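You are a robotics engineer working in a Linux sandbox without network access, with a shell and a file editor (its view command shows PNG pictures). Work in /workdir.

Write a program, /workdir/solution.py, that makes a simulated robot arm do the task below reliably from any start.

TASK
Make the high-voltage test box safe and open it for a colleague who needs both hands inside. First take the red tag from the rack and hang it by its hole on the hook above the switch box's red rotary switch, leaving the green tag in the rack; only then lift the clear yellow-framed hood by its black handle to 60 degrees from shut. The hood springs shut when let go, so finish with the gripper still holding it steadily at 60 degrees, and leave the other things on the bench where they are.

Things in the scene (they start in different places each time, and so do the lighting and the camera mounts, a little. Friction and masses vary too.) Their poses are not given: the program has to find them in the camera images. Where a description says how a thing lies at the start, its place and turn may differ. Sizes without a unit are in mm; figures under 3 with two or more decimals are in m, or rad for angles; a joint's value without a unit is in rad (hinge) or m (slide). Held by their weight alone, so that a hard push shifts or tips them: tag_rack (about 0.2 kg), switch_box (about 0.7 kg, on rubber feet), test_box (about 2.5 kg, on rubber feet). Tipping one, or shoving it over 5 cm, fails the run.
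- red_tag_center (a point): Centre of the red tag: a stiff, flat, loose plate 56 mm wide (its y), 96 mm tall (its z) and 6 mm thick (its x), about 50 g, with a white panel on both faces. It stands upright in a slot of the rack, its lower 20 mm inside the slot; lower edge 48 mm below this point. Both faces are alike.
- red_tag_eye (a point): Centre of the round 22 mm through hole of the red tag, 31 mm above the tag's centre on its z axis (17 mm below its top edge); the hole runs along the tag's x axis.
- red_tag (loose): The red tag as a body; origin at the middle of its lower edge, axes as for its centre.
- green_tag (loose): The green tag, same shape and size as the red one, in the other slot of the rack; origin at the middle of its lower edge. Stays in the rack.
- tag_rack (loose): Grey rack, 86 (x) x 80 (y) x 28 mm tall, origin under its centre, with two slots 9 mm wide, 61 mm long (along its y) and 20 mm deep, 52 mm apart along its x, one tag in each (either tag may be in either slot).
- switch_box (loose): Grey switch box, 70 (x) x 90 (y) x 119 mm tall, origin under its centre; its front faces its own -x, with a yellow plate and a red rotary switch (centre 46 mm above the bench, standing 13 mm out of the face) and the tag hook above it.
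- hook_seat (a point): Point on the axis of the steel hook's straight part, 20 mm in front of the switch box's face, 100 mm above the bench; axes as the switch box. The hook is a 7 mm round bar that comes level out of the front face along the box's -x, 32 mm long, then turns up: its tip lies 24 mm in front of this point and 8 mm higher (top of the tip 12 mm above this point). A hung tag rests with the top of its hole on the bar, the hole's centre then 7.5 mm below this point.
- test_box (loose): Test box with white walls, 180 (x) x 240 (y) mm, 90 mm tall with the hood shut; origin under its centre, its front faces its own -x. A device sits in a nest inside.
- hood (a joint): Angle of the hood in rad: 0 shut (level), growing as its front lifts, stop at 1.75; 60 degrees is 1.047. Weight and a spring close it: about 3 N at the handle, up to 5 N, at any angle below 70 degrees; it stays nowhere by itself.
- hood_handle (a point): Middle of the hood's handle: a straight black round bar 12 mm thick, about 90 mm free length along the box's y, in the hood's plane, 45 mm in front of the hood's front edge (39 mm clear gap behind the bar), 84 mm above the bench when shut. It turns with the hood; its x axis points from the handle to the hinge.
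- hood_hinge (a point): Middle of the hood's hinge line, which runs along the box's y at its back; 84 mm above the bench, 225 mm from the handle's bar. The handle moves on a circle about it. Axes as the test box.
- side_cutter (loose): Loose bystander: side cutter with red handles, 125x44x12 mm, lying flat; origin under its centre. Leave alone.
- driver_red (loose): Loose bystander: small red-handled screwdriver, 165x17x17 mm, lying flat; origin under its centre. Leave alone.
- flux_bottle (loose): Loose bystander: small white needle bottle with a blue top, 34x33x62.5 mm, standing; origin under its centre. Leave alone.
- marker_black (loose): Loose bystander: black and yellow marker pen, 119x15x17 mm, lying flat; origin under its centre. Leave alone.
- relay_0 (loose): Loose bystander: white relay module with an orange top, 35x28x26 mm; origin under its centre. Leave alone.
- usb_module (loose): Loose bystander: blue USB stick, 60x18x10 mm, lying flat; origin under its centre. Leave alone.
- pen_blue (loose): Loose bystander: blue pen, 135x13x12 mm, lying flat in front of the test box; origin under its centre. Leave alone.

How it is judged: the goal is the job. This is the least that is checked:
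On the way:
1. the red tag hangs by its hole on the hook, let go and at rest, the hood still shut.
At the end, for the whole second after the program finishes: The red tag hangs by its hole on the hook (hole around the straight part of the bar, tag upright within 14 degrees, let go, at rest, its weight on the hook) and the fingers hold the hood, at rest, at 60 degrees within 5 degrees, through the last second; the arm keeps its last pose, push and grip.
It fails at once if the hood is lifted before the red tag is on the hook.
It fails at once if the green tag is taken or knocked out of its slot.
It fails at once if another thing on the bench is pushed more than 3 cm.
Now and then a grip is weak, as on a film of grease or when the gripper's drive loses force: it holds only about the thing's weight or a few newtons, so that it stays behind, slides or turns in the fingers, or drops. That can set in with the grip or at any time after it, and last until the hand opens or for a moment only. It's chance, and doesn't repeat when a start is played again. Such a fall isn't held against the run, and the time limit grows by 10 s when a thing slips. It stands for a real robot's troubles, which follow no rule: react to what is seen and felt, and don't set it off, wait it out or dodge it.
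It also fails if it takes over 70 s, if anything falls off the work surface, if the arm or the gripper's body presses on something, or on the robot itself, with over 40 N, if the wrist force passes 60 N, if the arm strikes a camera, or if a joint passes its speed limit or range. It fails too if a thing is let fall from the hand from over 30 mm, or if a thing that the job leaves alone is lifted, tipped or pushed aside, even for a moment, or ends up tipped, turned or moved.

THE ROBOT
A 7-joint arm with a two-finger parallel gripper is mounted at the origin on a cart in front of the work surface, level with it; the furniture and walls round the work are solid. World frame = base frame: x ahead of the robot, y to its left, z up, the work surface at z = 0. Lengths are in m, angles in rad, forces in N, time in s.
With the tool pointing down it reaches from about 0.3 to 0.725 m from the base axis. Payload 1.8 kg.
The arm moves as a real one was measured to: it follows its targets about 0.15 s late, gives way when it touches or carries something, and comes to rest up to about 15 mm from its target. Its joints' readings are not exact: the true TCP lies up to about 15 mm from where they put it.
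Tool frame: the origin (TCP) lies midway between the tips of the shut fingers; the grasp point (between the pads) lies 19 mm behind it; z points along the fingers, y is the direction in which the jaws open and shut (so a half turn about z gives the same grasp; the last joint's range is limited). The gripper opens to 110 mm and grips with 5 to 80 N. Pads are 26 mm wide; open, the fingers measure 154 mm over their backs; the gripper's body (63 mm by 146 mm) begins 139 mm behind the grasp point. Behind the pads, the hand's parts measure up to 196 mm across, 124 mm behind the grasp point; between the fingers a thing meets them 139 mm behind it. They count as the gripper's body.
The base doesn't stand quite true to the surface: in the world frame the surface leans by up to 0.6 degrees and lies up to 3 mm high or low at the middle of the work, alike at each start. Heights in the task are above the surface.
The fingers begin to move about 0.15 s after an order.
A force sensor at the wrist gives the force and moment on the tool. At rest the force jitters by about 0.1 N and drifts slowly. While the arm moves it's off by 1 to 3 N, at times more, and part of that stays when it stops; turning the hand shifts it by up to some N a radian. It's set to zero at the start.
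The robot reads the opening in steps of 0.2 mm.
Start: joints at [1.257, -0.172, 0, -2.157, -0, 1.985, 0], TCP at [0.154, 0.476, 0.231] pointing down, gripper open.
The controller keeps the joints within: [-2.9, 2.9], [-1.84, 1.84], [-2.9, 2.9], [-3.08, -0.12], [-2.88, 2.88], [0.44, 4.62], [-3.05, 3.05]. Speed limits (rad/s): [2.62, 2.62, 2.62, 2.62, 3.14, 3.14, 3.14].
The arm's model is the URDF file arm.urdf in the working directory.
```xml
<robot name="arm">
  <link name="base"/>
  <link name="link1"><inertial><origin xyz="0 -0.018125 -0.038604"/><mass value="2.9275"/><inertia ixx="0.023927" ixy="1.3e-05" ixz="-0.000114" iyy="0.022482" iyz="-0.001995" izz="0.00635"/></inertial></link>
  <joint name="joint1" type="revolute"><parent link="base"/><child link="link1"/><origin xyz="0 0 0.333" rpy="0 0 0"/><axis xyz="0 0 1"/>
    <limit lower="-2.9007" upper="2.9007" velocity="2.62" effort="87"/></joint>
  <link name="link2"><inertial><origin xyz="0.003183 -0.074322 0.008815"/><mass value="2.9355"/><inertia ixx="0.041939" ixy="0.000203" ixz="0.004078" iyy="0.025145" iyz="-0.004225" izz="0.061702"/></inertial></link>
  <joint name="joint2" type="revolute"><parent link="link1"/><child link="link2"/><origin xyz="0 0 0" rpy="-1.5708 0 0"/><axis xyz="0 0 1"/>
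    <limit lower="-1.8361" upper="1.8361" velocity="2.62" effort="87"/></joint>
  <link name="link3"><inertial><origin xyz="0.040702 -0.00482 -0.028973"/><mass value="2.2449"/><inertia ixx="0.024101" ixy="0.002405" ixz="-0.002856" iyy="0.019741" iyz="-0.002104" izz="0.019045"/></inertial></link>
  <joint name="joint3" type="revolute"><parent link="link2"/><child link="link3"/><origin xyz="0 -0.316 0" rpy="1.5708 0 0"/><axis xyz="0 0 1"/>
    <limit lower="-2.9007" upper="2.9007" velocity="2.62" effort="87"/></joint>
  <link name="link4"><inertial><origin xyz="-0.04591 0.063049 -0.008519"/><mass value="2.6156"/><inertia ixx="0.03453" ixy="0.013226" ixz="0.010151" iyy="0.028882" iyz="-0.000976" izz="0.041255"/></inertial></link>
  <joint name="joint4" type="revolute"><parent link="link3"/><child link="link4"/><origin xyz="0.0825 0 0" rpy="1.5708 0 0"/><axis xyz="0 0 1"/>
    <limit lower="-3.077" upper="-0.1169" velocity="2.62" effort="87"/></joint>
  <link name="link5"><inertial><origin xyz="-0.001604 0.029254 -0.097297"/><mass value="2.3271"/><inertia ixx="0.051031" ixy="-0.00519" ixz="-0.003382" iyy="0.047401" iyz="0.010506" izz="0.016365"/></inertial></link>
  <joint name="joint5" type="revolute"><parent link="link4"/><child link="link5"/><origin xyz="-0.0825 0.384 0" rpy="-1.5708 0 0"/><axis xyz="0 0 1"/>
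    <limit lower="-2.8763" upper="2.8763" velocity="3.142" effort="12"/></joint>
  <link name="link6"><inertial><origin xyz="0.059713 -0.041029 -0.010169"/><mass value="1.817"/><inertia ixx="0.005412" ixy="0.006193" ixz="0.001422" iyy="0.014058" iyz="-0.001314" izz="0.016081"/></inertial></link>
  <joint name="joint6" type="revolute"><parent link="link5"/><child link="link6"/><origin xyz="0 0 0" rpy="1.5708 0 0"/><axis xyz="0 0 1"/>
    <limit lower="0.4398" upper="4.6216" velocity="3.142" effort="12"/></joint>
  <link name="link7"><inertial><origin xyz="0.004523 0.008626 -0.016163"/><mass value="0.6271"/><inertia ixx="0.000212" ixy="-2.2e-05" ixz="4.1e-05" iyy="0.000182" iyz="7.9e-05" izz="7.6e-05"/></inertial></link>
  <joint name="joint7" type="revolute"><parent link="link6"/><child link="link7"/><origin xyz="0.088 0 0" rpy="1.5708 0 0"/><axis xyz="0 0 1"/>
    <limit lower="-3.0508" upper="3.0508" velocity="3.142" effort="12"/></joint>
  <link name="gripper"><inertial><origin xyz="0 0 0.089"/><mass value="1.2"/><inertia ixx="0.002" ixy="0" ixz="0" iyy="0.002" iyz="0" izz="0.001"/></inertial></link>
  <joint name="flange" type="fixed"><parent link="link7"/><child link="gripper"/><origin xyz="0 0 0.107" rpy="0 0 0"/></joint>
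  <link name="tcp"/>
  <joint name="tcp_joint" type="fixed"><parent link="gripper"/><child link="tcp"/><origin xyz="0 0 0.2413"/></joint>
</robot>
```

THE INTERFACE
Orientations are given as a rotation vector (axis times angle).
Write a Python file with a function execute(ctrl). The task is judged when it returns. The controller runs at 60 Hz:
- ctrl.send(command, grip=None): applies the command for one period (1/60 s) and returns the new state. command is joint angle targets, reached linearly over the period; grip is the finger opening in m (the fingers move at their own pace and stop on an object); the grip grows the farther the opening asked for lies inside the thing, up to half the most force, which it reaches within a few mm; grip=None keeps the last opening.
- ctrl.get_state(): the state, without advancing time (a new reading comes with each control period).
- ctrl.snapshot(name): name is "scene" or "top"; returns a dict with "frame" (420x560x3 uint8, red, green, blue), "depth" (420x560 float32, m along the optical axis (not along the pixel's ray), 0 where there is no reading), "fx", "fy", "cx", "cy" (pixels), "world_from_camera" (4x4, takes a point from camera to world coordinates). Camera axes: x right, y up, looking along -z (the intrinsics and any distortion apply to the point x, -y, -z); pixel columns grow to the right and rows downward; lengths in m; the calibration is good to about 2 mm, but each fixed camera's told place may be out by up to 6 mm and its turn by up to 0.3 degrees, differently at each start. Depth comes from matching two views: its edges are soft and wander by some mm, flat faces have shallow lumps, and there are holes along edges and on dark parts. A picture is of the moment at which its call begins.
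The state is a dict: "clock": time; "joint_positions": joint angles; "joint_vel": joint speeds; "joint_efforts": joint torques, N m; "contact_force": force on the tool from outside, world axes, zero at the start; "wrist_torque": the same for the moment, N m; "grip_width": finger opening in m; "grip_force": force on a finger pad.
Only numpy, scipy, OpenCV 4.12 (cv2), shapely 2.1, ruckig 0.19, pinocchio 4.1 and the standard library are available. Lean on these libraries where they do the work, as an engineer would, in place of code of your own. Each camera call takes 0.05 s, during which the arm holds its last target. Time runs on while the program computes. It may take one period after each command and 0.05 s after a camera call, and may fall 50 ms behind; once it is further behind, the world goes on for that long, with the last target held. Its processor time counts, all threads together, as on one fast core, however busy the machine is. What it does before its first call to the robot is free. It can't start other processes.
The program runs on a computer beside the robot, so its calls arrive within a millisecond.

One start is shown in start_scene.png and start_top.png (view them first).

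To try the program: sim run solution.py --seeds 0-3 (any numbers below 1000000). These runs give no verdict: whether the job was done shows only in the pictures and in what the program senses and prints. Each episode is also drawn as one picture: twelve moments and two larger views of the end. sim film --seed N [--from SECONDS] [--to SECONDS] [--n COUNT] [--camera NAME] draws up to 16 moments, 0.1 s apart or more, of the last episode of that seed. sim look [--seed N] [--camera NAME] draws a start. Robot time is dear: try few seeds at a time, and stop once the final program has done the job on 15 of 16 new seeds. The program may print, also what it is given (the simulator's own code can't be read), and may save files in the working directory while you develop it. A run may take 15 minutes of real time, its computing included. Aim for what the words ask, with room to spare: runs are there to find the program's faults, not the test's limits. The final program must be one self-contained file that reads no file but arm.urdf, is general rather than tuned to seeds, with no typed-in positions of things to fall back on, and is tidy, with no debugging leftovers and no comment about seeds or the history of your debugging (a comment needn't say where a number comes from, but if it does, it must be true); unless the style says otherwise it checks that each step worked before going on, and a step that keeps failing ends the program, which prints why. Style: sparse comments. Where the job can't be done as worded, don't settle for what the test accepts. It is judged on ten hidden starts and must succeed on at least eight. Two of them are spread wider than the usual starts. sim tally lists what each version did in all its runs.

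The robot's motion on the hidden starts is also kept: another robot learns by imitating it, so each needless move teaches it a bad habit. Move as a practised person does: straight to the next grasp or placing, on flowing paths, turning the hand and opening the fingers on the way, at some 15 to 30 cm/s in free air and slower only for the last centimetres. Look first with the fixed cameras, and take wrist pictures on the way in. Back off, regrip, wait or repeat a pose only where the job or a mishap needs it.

View /workdir/start_scene.png

View /workdir/start_top.png

```bash
cd /workdir; ls -la; sim --help; sim run --help; sim look --help; sim film --help; nproc; python -V; python -c "import matplotlib; print('mpl')"
```

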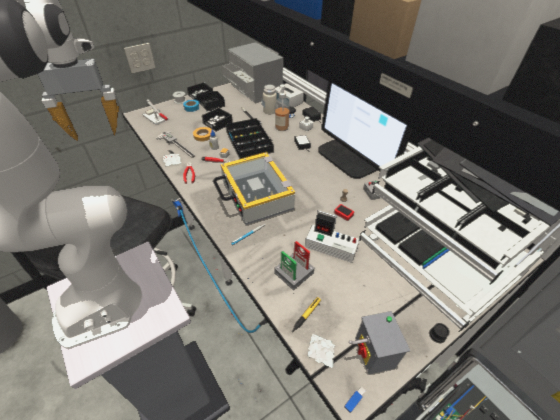

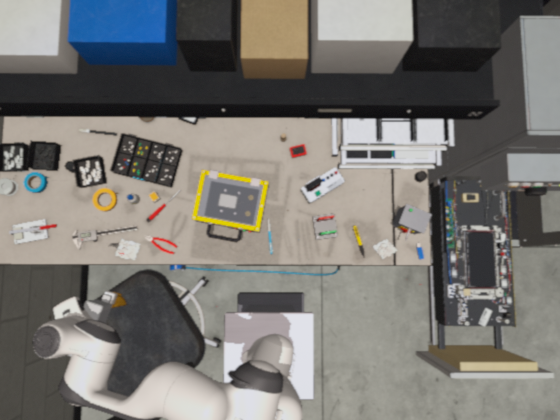

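```text
total 672
drwxr-xr-x  3 agent agent   4096 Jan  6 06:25 .
drwxr-xr-x 23 root  root    4096 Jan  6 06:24 ..
-rw-r--r--  1 agent agent   3548 Jan  1  1970 arm.urdf
drwxr-xr-x  2 agent agent   4096 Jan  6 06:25 pics
-rw-r--r--  1 agent agent 392601 Jan  1  1970 start_scene.png
-rw-r--r--  1 agent agent 278135 Jan  1  1970 start_top.png
usage: sim [-h] {run,look,film,tally} ...

positional arguments:
  {run,look,film,tally}

options:
  -h, --help            show this help message and exit
usage: sim run [-h] [--seeds SEEDS] [--film] program

positional arguments:
  program

options:
  -h, --help     show this help message and exit
  --seeds SEEDS
  --film
usage: sim look [-h] [--seed SEED] [--camera CAMERA]

options:
  -h, --help       show this help message and exit
  --seed SEED
  --camera CAMERA
usage: sim film [-h] [--seed SEED] [--from START] [--to STOP] [--n N]
                [--camera CAMERA]

options:
  -h, --help       show this help message and exit
  --seed SEED
  --from START
  --to STOP
  --n N
  --camera CAMERA
4
Python 3.13.15
Traceback (most recent call last):
  File "<string>", line 1, in <module>
    import matplotlib; print('mpl')
    ^^^^^^^^^^^^^^^^^
ModuleNotFoundError: No module named 'matplotlib'
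```

```bash
cd /workdir; mkdir -p data; cat > grab.py <<'E'
import numpy as np, pickle, os, time
def execute(ctrl):
    s=ctrl.get_state()
    out={'state':s}
    for n in ('scene','top'):
        out[n]=[ctrl.snapshot(n) for i in range(4)]
    k=len(os.listdir('data'))
    pickle.dump(out,open('data/g_%d.pkl'%time.time_ns(),'wb'))
    print(s)
    for n in ('scene','top'):
        d=out[n][0]; print({k:v for k,v in d.items() if k not in('frame','depth')})
E
sim run grab.py --seeds 0-3; ls data pics; sim tally
```

```text
seed 0: ran (1.7 s)
  peaks (forces smoothed over 0.04 s; joint_speed as a share of its limit): {'wrist_N': 0.06, 'joint_speed': 0.0}
  printed:
    {'clock': 0.0, 'joint_positions': array([ 1.25699326e+00, -1.67791858e-01,  1.41894934e-05, -2.15611552e+00,
           -1.41670384e-07,  1.98537464e+00,  1.26306997e-05]), 'joint_vel': array([-0.00124277, -0.00065352, -0.00121889,  0.00011878,  0.00078902,
            0.00238073,  0.00027078]), 'joint_efforts': array([ -0.26906183, -28.18317574,  -0.45574085,  25.48579638,
             0.72044896,   2.67114927,  -0.04919656]), 'contact_force': array([0., 0., 0.]), 'wrist_torque': array([-0.00293435, -0.00189805, -0.00441373]), 'grip_force': 0.0, 'grip_width': 0.11046600000000001}
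    {'fx': 337.22384510174555, 'fy': 337.22384510174555, 'cx': 274.7232181123159, 'cy': 212.43596460712385, 'world_from_camera': array([[ 0.82089715,  0.42530912, -0.38110368,  0.1038877 ],
           [-0.57003373,  0.56994618, -0.59179633, -0.65898184],
           [-0.03448779,  0.70304588,  0.71030774,  0.83204824],
           [ 0.        ,  0.        ,  0.        ,  1.        ]])}
    {'fx': 458.4632947103041, 'fy': 458.4632947103041, 'cx': 279.77987886227555, 'cy': 207.50294291528175, 'world_from_camera': array([[ 0.00264831,  0.99522667, -0.09755439,  0.37315338],
           [-0.99998364,  0.00214109, -0.00530368, -0.01923794],
           [-0.00506949,  0.09756684,  0.99521606,  1.68603123],
           [ 0.        ,  0.        ,  0.        ,  1.        ]])}
seed 1: ran (1.7 s)
  peaks (forces smoothed over 0.04 s; joint_speed as a share of its limit): {'wrist_N': 0.06, 'joint_speed': 0.0}
  printed:
    {'clock': 0.0, 'joint_positions': array([ 1.25700130e+00, -1.67784489e-01,  2.97677797e-06, -2.15612352e+00,
            2.12957559e-06,  1.98539590e+00, -3.26126078e-06]), 'joint_vel': array([-0.00102986, -0.00011281,  0.0015589 ,  0.00137833,  0.00097178,
            0.00127558,  0.0006879 ]), 'joint_efforts': array([ -0.26764934, -28.17266542,  -0.45068816,  25.49830773,
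             0.72981142,   2.67518596,  -0.04936112]), 'contact_force': array([0., 0., 0.]), 'wrist_torque': array([ 0.00435552, -0.00996522,  0.00294831]), 'grip_force': 0.0, 'grip_width': 0.11046600000000001}
    {'fx': 337.22384510174555, 'fy': 337.22384510174555, 'cx': 274.7232181123159, 'cy': 212.43596460712385, 'world_from_camera': array([[ 0.82271824,  0.40831088, -0.3954958 ,  0.12008014],
           [-0.56830792,  0.57528113, -0.58828372, -0.64061457],
           [-0.01268137,  0.70875514,  0.70534058,  0.83470901],
           [ 0.        ,  0.        ,  0.        ,  1.        ]])}
    {'fx': 458.4632947103041, 'fy': 458.4632947103041, 'cx': 279.77987886227555, 'cy': 207.50294291528175, 'world_from_camera': array([[-0.01925554,  0.99681449, -0.07739566,  0.37289345],
           [-0.99980901, -0.01945632, -0.00184091, -0.02989875],
           [-0.00334088,  0.07734543,  0.99699876,  1.68147904],
           [ 0.        ,  0.        ,  0.        ,  1.        ]])}
seed 2: ran (1.7 s)
  peaks (forces smoothed over 0.04 s; joint_speed as a share of its limit): {'wrist_N': 0.06, 'joint_speed': 0.0}
  printed:
    {'clock': 0.0, 'joint_positions': array([ 1.25701213e+00, -1.67784214e-01,  8.14788261e-06, -2.15611627e+00,
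           -6.61792396e-06,  1.98540236e+00,  2.09702373e-06]), 'joint_vel': array([ 0.00112079,  0.0004681 ,  0.00085944, -0.00094266,  0.00079204,
            0.00053268,  0.00023784]), 'joint_efforts': array([ -0.26925144, -28.1823127 ,  -0.46639666,  25.48568173,
             0.72332837,   2.67186259,  -0.06056513]), 'contact_force': array([0., 0., 0.]), 'wrist_torque': array([ 0.00109692,  0.00572271, -0.0031168 ]), 'grip_force': 0.0, 'grip_width': 0.11046600000000001}
    {'fx': 337.22384510174555, 'fy': 337.22384510174555, 'cx': 274.7232181123159, 'cy': 212.43596460712385, 'world_from_camera': array([[ 0.82848614,  0.40367118, -0.38814984,  0.09929166],
           [-0.55995926,  0.58785283, -0.58384473, -0.65933857],
           [-0.00750631,  0.70105536,  0.71306734,  0.84067531],
           [ 0.        ,  0.        ,  0.        ,  1.        ]])}
    {'fx': 458.4632947103041, 'fy': 458.4632947103041, 'cx': 279.77987886227555, 'cy': 207.50294291528175, 'world_from_camera': array([[-0.02938942,  0.99501032, -0.09534531,  0.35939668],
           [-0.99949489, -0.03040719, -0.00923899, -0.03761383],
           [-0.01209207,  0.09502562,  0.99540138,  1.71040673],
           [ 0.        ,  0.        ,  0.        ,  1.        ]])}
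seed 3: ran (1.7 s)
  peaks (forces smoothed over 0.04 s; joint_speed as a share of its limit): {'wrist_N': 0.06, 'joint_speed': 0.0}
  printed:
    {'clock': 0.0, 'joint_positions': array([ 1.25700433e+00, -1.67785661e-01,  1.17420157e-07, -2.15611718e+00,
            1.29507759e-05,  1.98539167e+00,  4.63231447e-06]), 'joint_vel': array([ 3.60804242e-04,  7.55446389e-04, -3.00416475e-04, -6.03666746e-04,
            8.66601608e-05, -7.15459663e-04,  4.79744322e-05]), 'joint_efforts': array([ -0.25858073, -28.17782443,  -0.46090934,  25.47608316,
             0.72305512,   2.67796304,  -0.04716757]), 'contact_force': array([0., 0., 0.]), 'wrist_torque': array([-0.00289879, -0.00402983, -0.00616232]), 'grip_force': 0.0, 'grip_width': 0.11046600000000001}
    {'fx': 337.22384510174555, 'fy': 337.22384510174555, 'cx': 274.7232181123159, 'cy': 212.43596460712385, 'world_from_camera': array([[ 0.84814141,  0.36832711, -0.38077722,  0.10887877],
           [-0.52968322,  0.60258312, -0.59693322, -0.64769055],
           [ 0.00958323,  0.70797509,  0.70617238,  0.84493959],
           [ 0.        ,  0.        ,  0.        ,  1.        ]])}
    {'fx': 458.4632947103041, 'fy': 458.4632947103041, 'cx': 279.77987886227555, 'cy': 207.50294291528175, 'world_from_camera': array([[-0.01251847,  0.99642784, -0.08351551,  0.37460581],
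           [-0.99988009, -0.01323565, -0.0080392 , -0.03800603],
           [-0.00911586,  0.08340485,  0.99647405,  1.70519904],
           [ 0.        ,  0.        ,  0.        ,  1.        ]])}
4 run
data:
g_1799216765626961096.pkl
g_1799216766076403339.pkl
g_1799216766836421774.pkl
g_1799216767384110421.pkl

pics:
version 1, grab.py: 4 runs, on seeds 0-3; peak wrist force 0 N, highest fall 0 mm, largest shift of a thing to be left alone 0 mm
The program as it stands hasn't run.
```

```bash
cd /workdir; cat > v.py <<'E'
import numpy as np, pickle, glob, cv2
def load(i):
    return pickle.load(open(sorted(glob.glob('data/g_*'))[i],'rb'))
def cloud(s):
    d=s['depth'];v,u=np.indices(d.shape)
    p=np.stack([(u-s['cx'])/s['fx']*d,-(v-s['cy'])/s['fy']*d,-d],-1)
    T=s['world_from_camera'];return p@T[:3,:3].T+T[:3,3]
def hmap(s,lo=-.01,hi=.13):
    P=cloud(s);h=cv2.applyColorMap(np.clip((P[...,2]-lo)/(hi-lo)*255,0,255).astype(np.uint8),cv2.COLORMAP_TURBO);h[s['depth']==0]=0;return h
E
python - <<'E'
from v import *
rows=[];r2=[]
for i in range(4):
    g=load(i)
    s=g['scene'][0]; t=g['top'][0]
    rows.append(cv2.resize(np.hstack([s['frame'][130:420,170:470,::-1],hmap(s)[130:420,170:470]]),None,fx=3,fy=3,interpolation=cv2.INTER_CUBIC))
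    r2.append(cv2.resize(np.hstack([t['frame'][140:280,160:460,::-1],hmap(t)[140:280,160:460]]),None,fx=3,fy=3,interpolation=cv2.INTER_CUBIC))
    print(np.abs(g['scene'][0]['depth']-g['scene'][1]['depth'])[200:300,250:350].mean(),np.abs(g['scene'][0]['frame'].astype(int)-g['scene'][1]['frame'])[200:300,250:350].mean())
cv2.imwrite('a.png',np.vstack(rows[:2]));cv2.imwrite('b.png',np.vstack(rows[2:]));cv2.imwrite('c.png',np.vstack(r2))
E
```

View /workdir/a.png

View /workdir/b.png

View /workdir/c.png

```text
0.044916637 1.2423
0.046668276 1.2599
0.028559519 1.2274666666666667
0.032759074 1.3026
```

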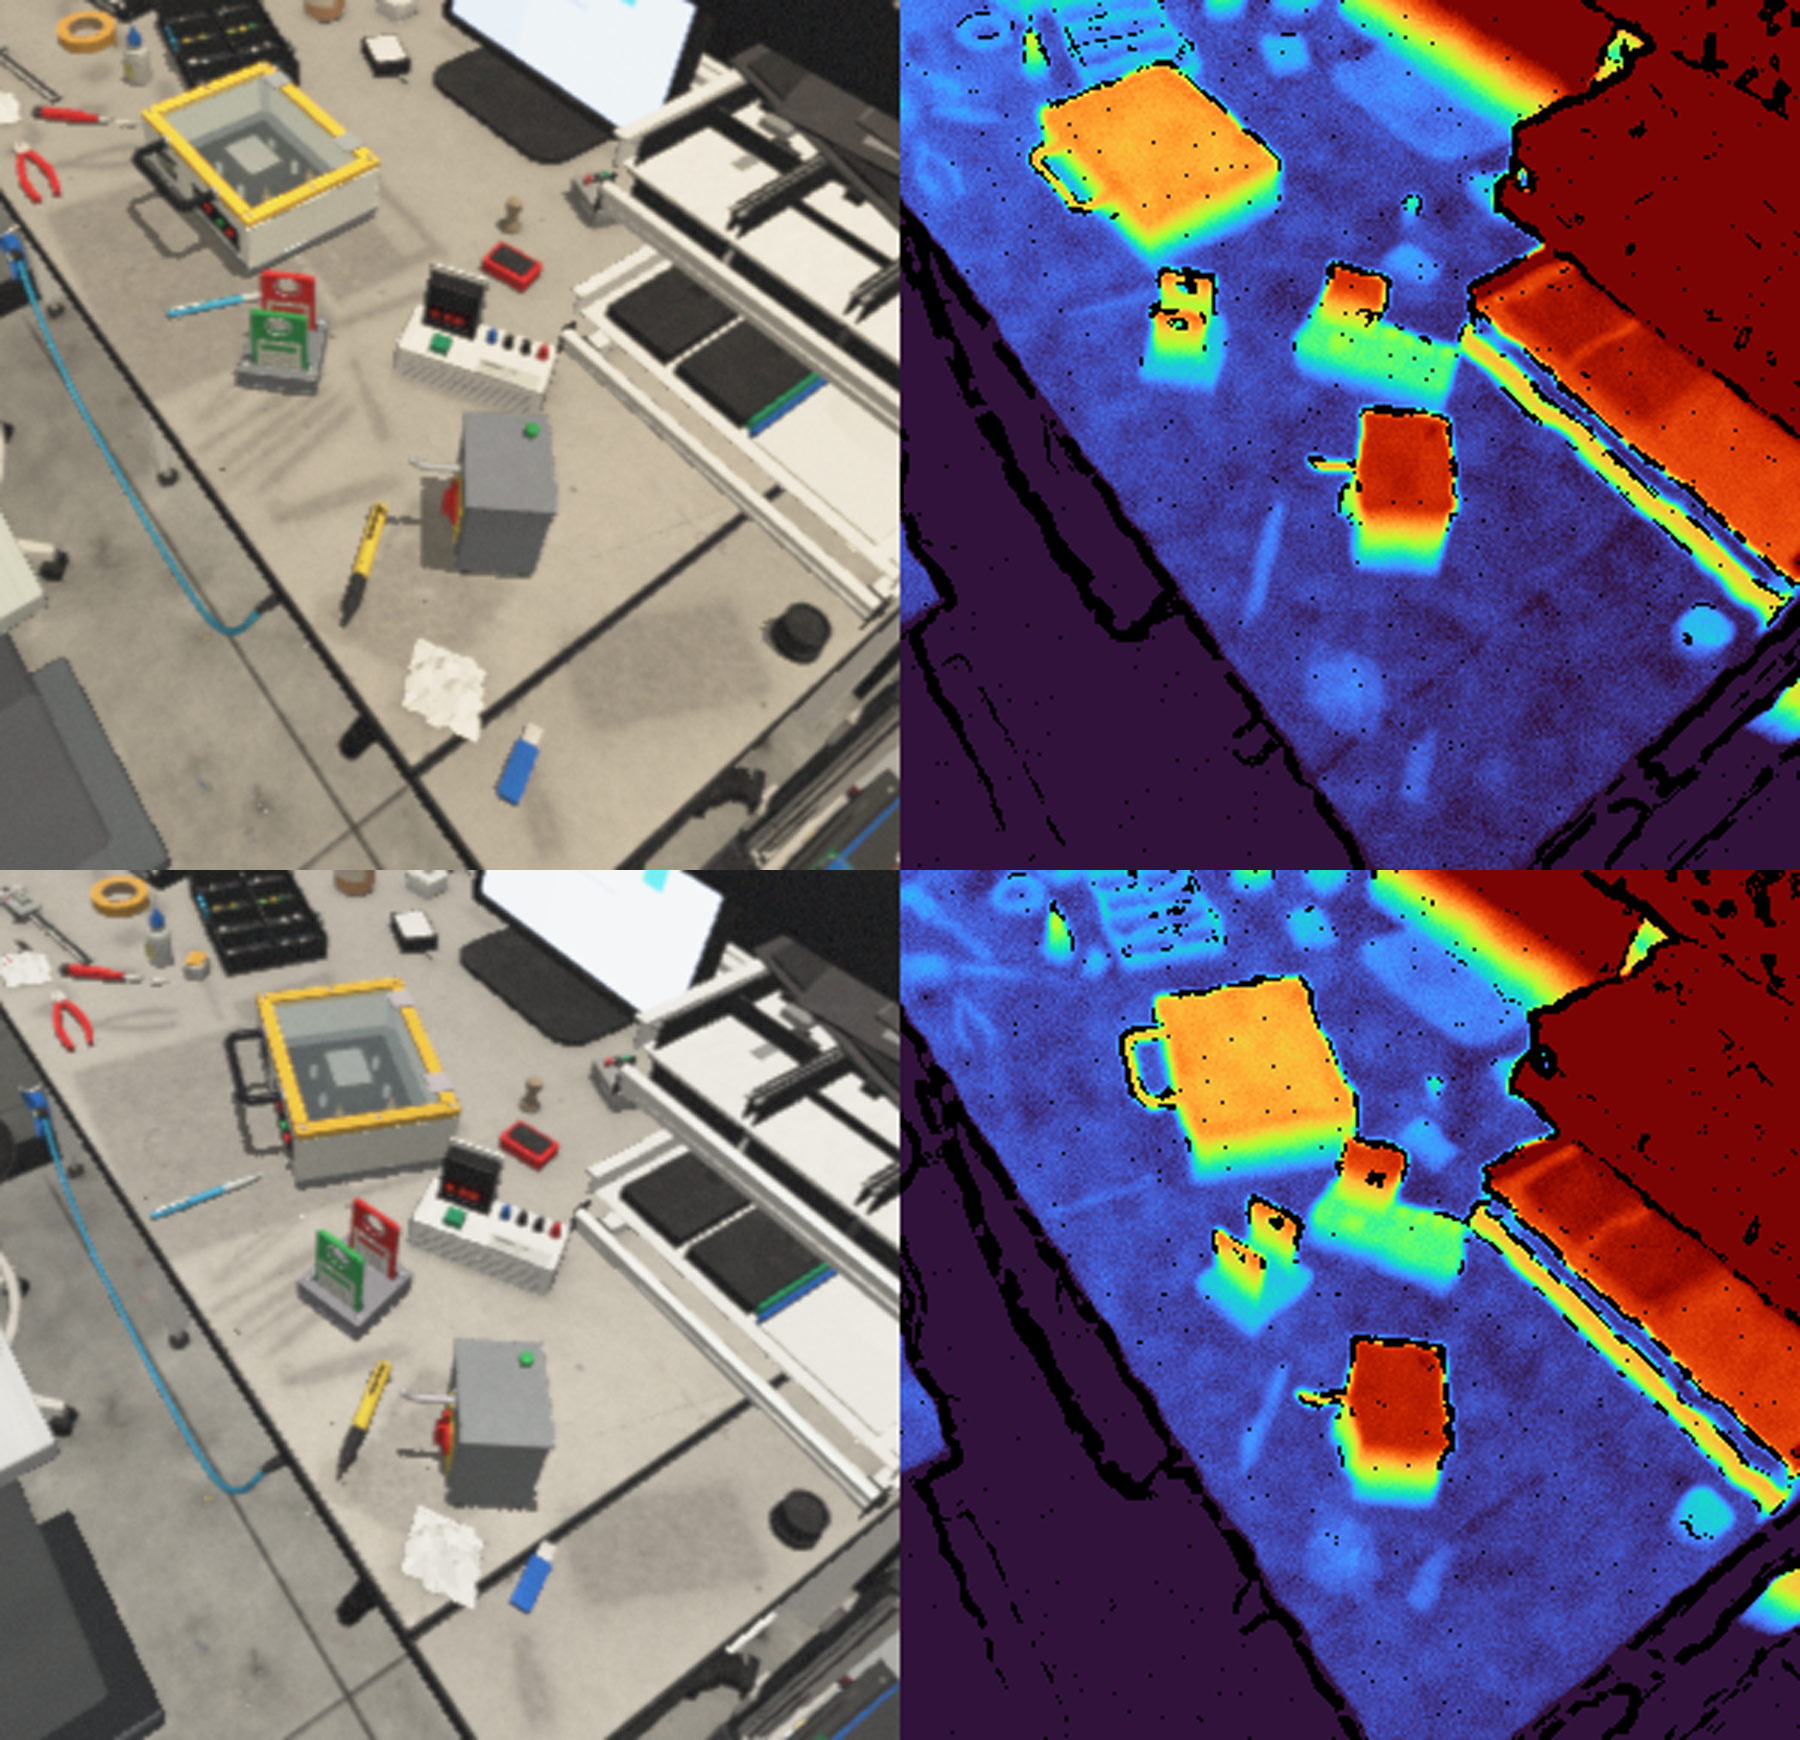

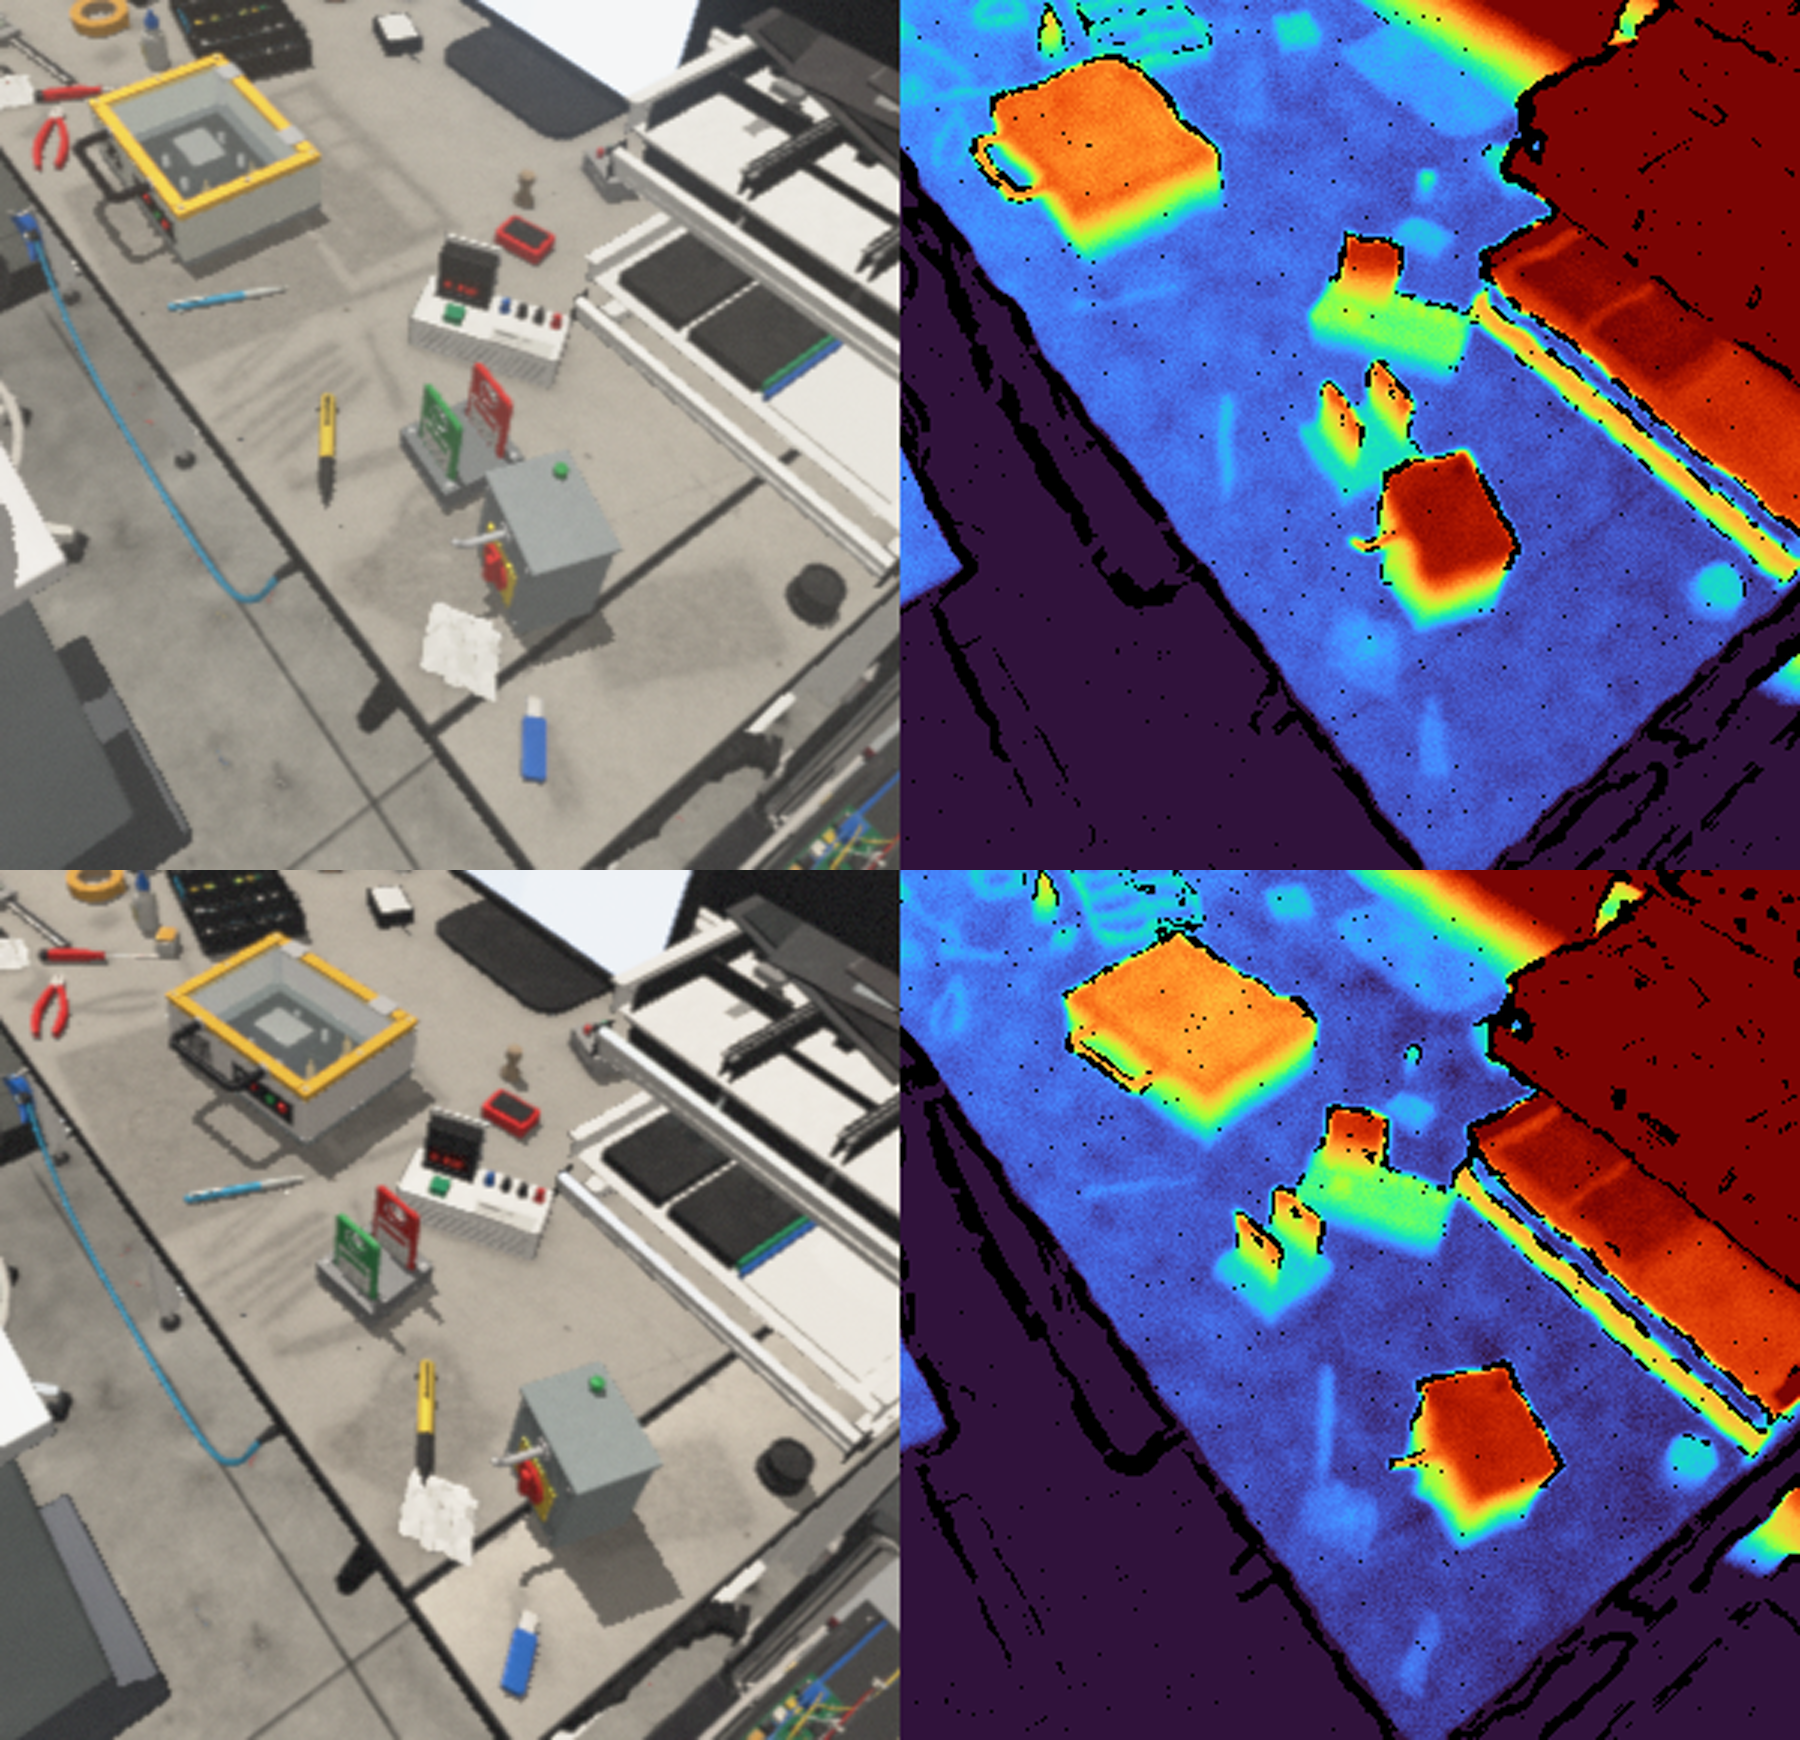

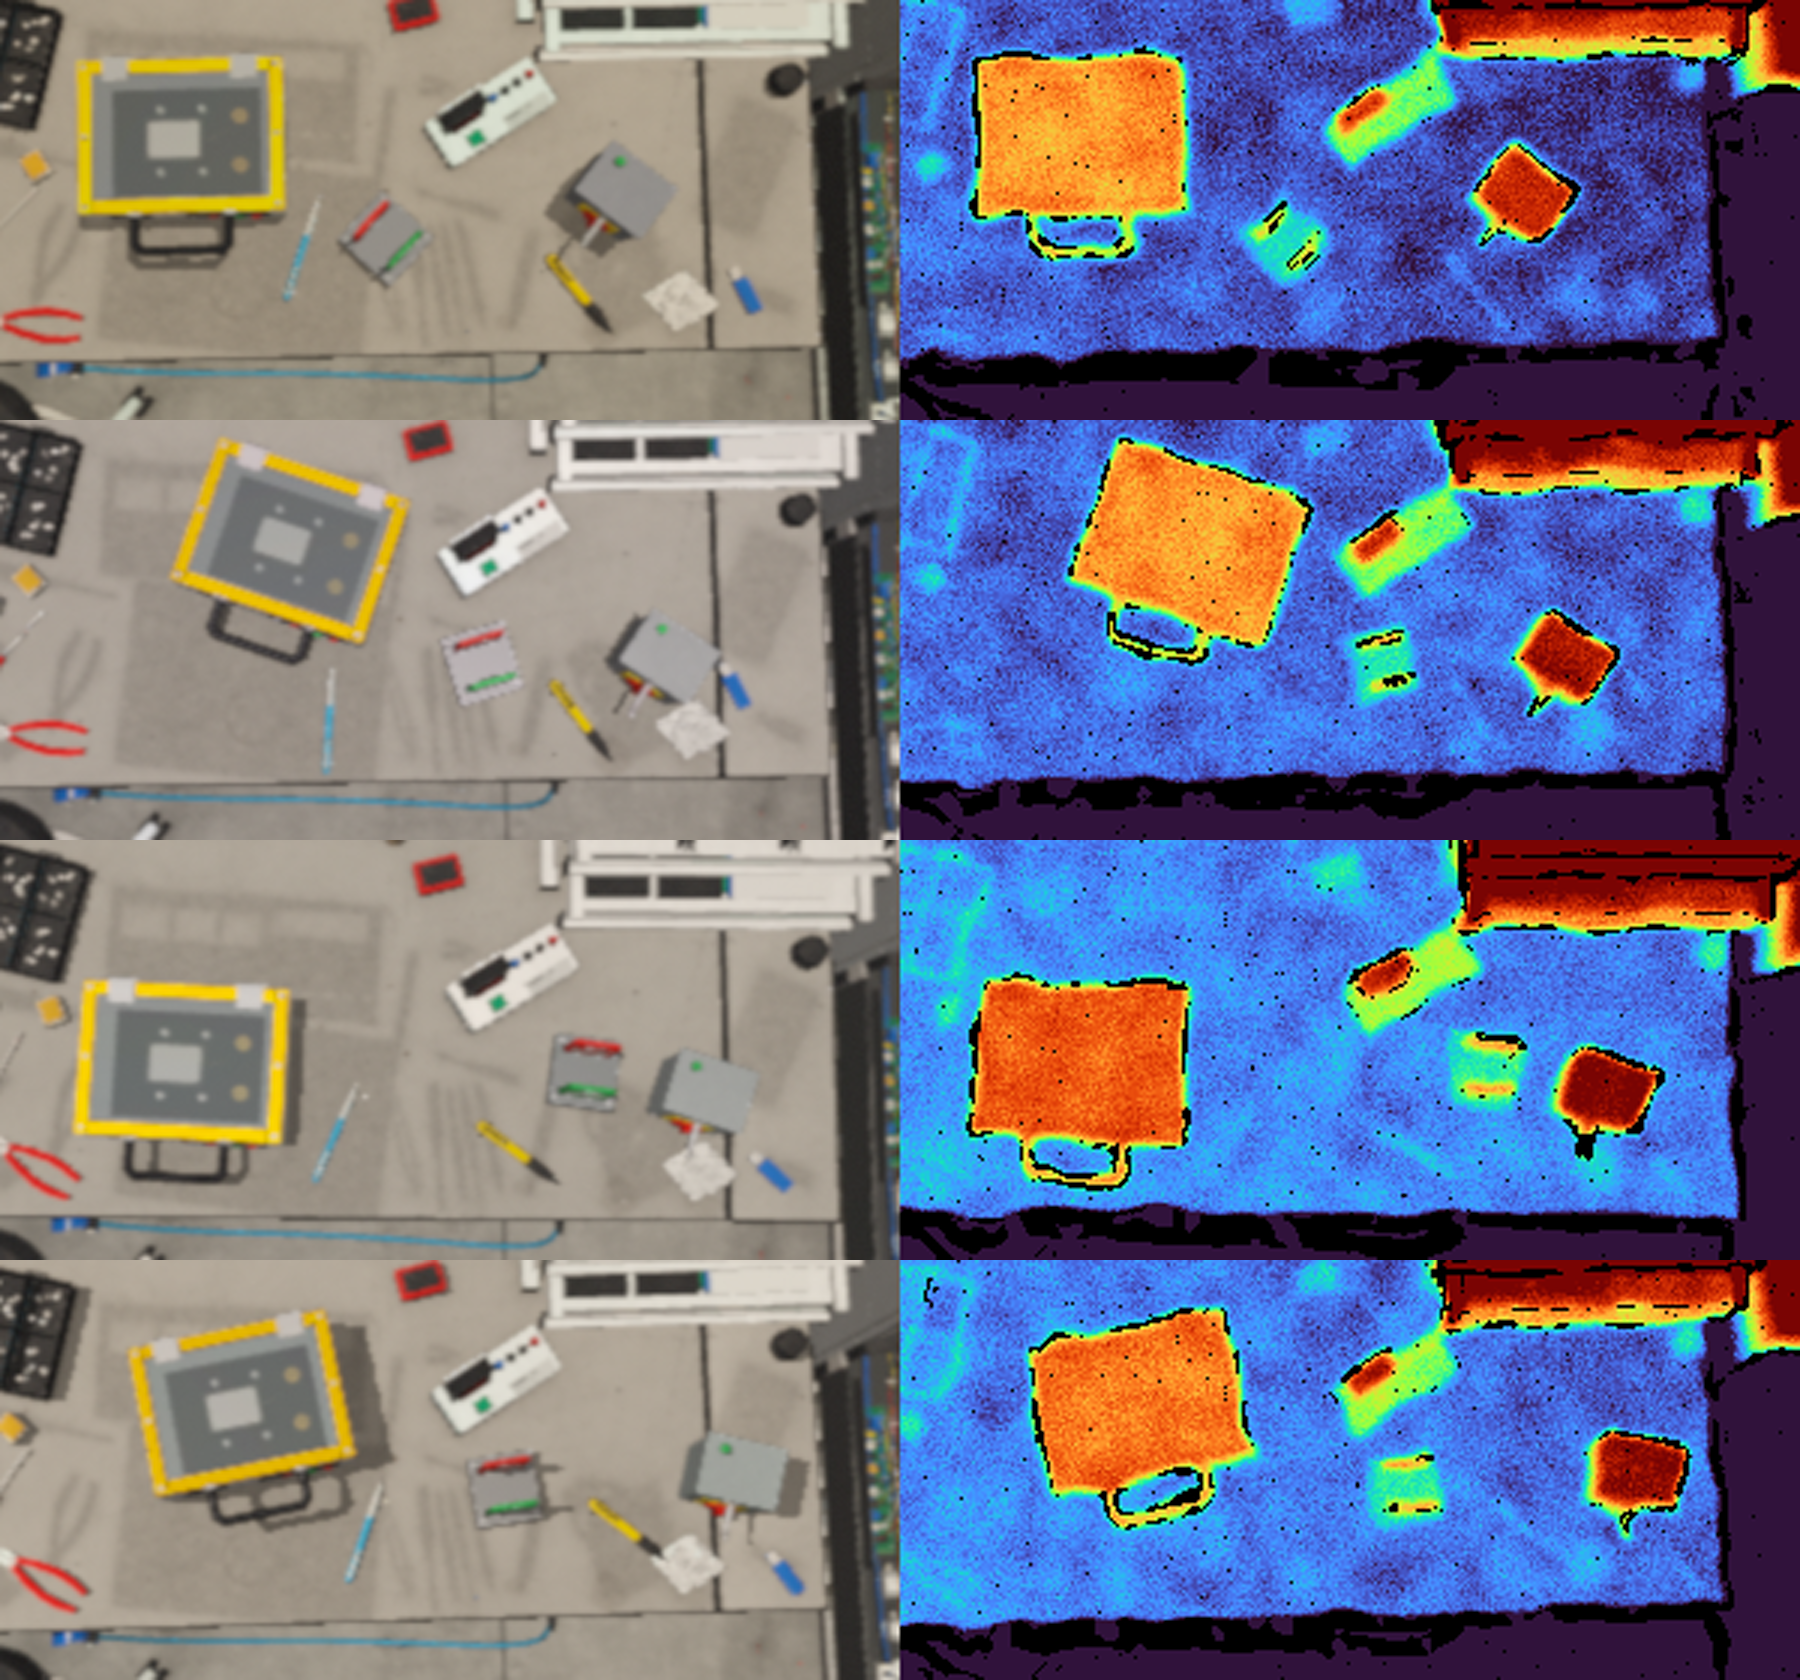

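```bash
cd /workdir; sed -i 's/range(4)/range(2)/; /print/d; /for n in (.scene.,.top.):$/{x;s/^/x/;/xx/{x;d};x}' grab.py; cat grab.py; sim run grab.py --seeds 4-19 | grep -c ran; python - <<'E'
from v import *
r=[]
for i in range(20):
    g=load(i)
    t=g['top'][0]
    r.append(cv2.resize(t['frame'][140:280,160:460,::-1],None,fx=1.5,fy=1.5,interpolation=cv2.INTER_CUBIC))
    o=[]
    for n in ('scene','top'):
        P=cloud(g[n][0]).reshape(-1,3);P=P[(abs(P[:,2])<.02)&(P[:,0]>.4)&(P[:,0]<.8)&(abs(P[:,1]+.15)<.5)]
        for th in (.008,.004,.003,.003):
            A=np.c_[P[:,0]-.55,P[:,1]+.15,np.ones(len(P))];c=np.linalg.lstsq(A,P[:,2],rcond=None)[0];e=P[:,2]-A@c;P=P[abs(e)<th]
        o+=[*c*1000,e.std()*1000]
    print(i,np.round(o,1))
cv2.imwrite('a.png',np.vstack([np.hstack(r[i:i+4]) for i in range(0,20,4)]))
g=load(0)
cv2.imwrite('b.png',cv2.resize(np.hstack([hmap(g['top'][0],0,1),hmap(g['scene'][0],0,1)]),None,fx=1.6,fy=1.6))
P=cloud(g['top'][0]);print(P[90:130:3,280].round(3))
E
```

View /workdir/a.png

View /workdir/b.png

```text
import numpy as np, pickle, os, time
def execute(ctrl):
    s=ctrl.get_state()
    out={'state':s}
    for n in ('scene','top'):
        out[n]=[ctrl.snapshot(n) for i in range(2)]
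    k=len(os.listdir('data'))
    pickle.dump(out,open('data/g_%d.pkl'%time.time_ns(),'wb'))
16
0 [-6.1 10.2 -1.   1.5 -5.3 10.4  1.5  1.7]
1 [ -2.3   3.5  -0.    1.6 -11.    1.3   6.7   1.7]
2 [-12.3  11.8   6.5   1.5  -9.5   7.   13.1   1.7]
3 [-5.3 12.3  2.4  1.5 -7.6  8.9 10.2  1.7]
4 [-10.6   7.4   1.6   1.5 -10.5   6.8  -5.4   1.7]
5 [-10.2   5.1   0.9   1.5  -8.1   5.5   4.3   1.7]
6 [ -4.7   6.9   0.3   1.5 -11.1   6.5   9.4   1.7]
7 [-8.6  7.4  1.7  1.5 -3.9  7.9  2.1  1.7]
8 [-6.7  9.9  5.8  1.5 -8.8 11.  -1.7  1.7]
9 [ -2.5   4.2  -1.8   1.6 -15.4   9.3   6.3   1.7]
10 [-2.9 11.2  4.   1.5 -5.   4.4  1.7  1.7]
11 [-11.6   7.   -1.4   1.6 -10.6   6.3  -4.7   1.7]
12 [-3.8  4.   3.7  1.5 -6.1  8.7  1.1  1.7]
13 [ -6.4   9.5   6.3   1.5 -10.5   5.5  11.7   1.7]
14 [-4.4  7.5  2.3  1.5 -2.1  6.7 -0.5  1.7]
15 [-5.2 10.3 -0.8  1.5 -6.7  8.9  0.7  1.7]
16 [-8.5  7.1  6.3  1.5 -9.8  4.7 -2.5  1.7]
17 [-5.2  9.9 -0.5  1.5 -5.8  2.8 10.2  1.7]
18 [-11.8   4.7  -1.3   1.5  -7.2  11.6  -5.4   1.7]
19 [-6.5 10.   1.5  1.5 -3.4 10.6 -3.4  1.7]
[[ 0.775 -0.034  0.502]
 [ 0.759 -0.034  0.526]
 [ 0.749 -0.034  0.53 ]
 [ 0.744 -0.034  0.524]
 [ 0.739 -0.034  0.512]
 [ 0.373 -0.03   1.681]
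 [ 0.373 -0.03   1.681]
 [ 0.373 -0.03   1.681]
 [ 0.373 -0.03   1.681]
 [ 0.84  -0.034  0.008]
 [ 0.829 -0.034  0.008]
 [ 0.818 -0.034  0.006]
 [ 0.804 -0.033  0.015]
 [ 0.789 -0.033  0.032]]
```

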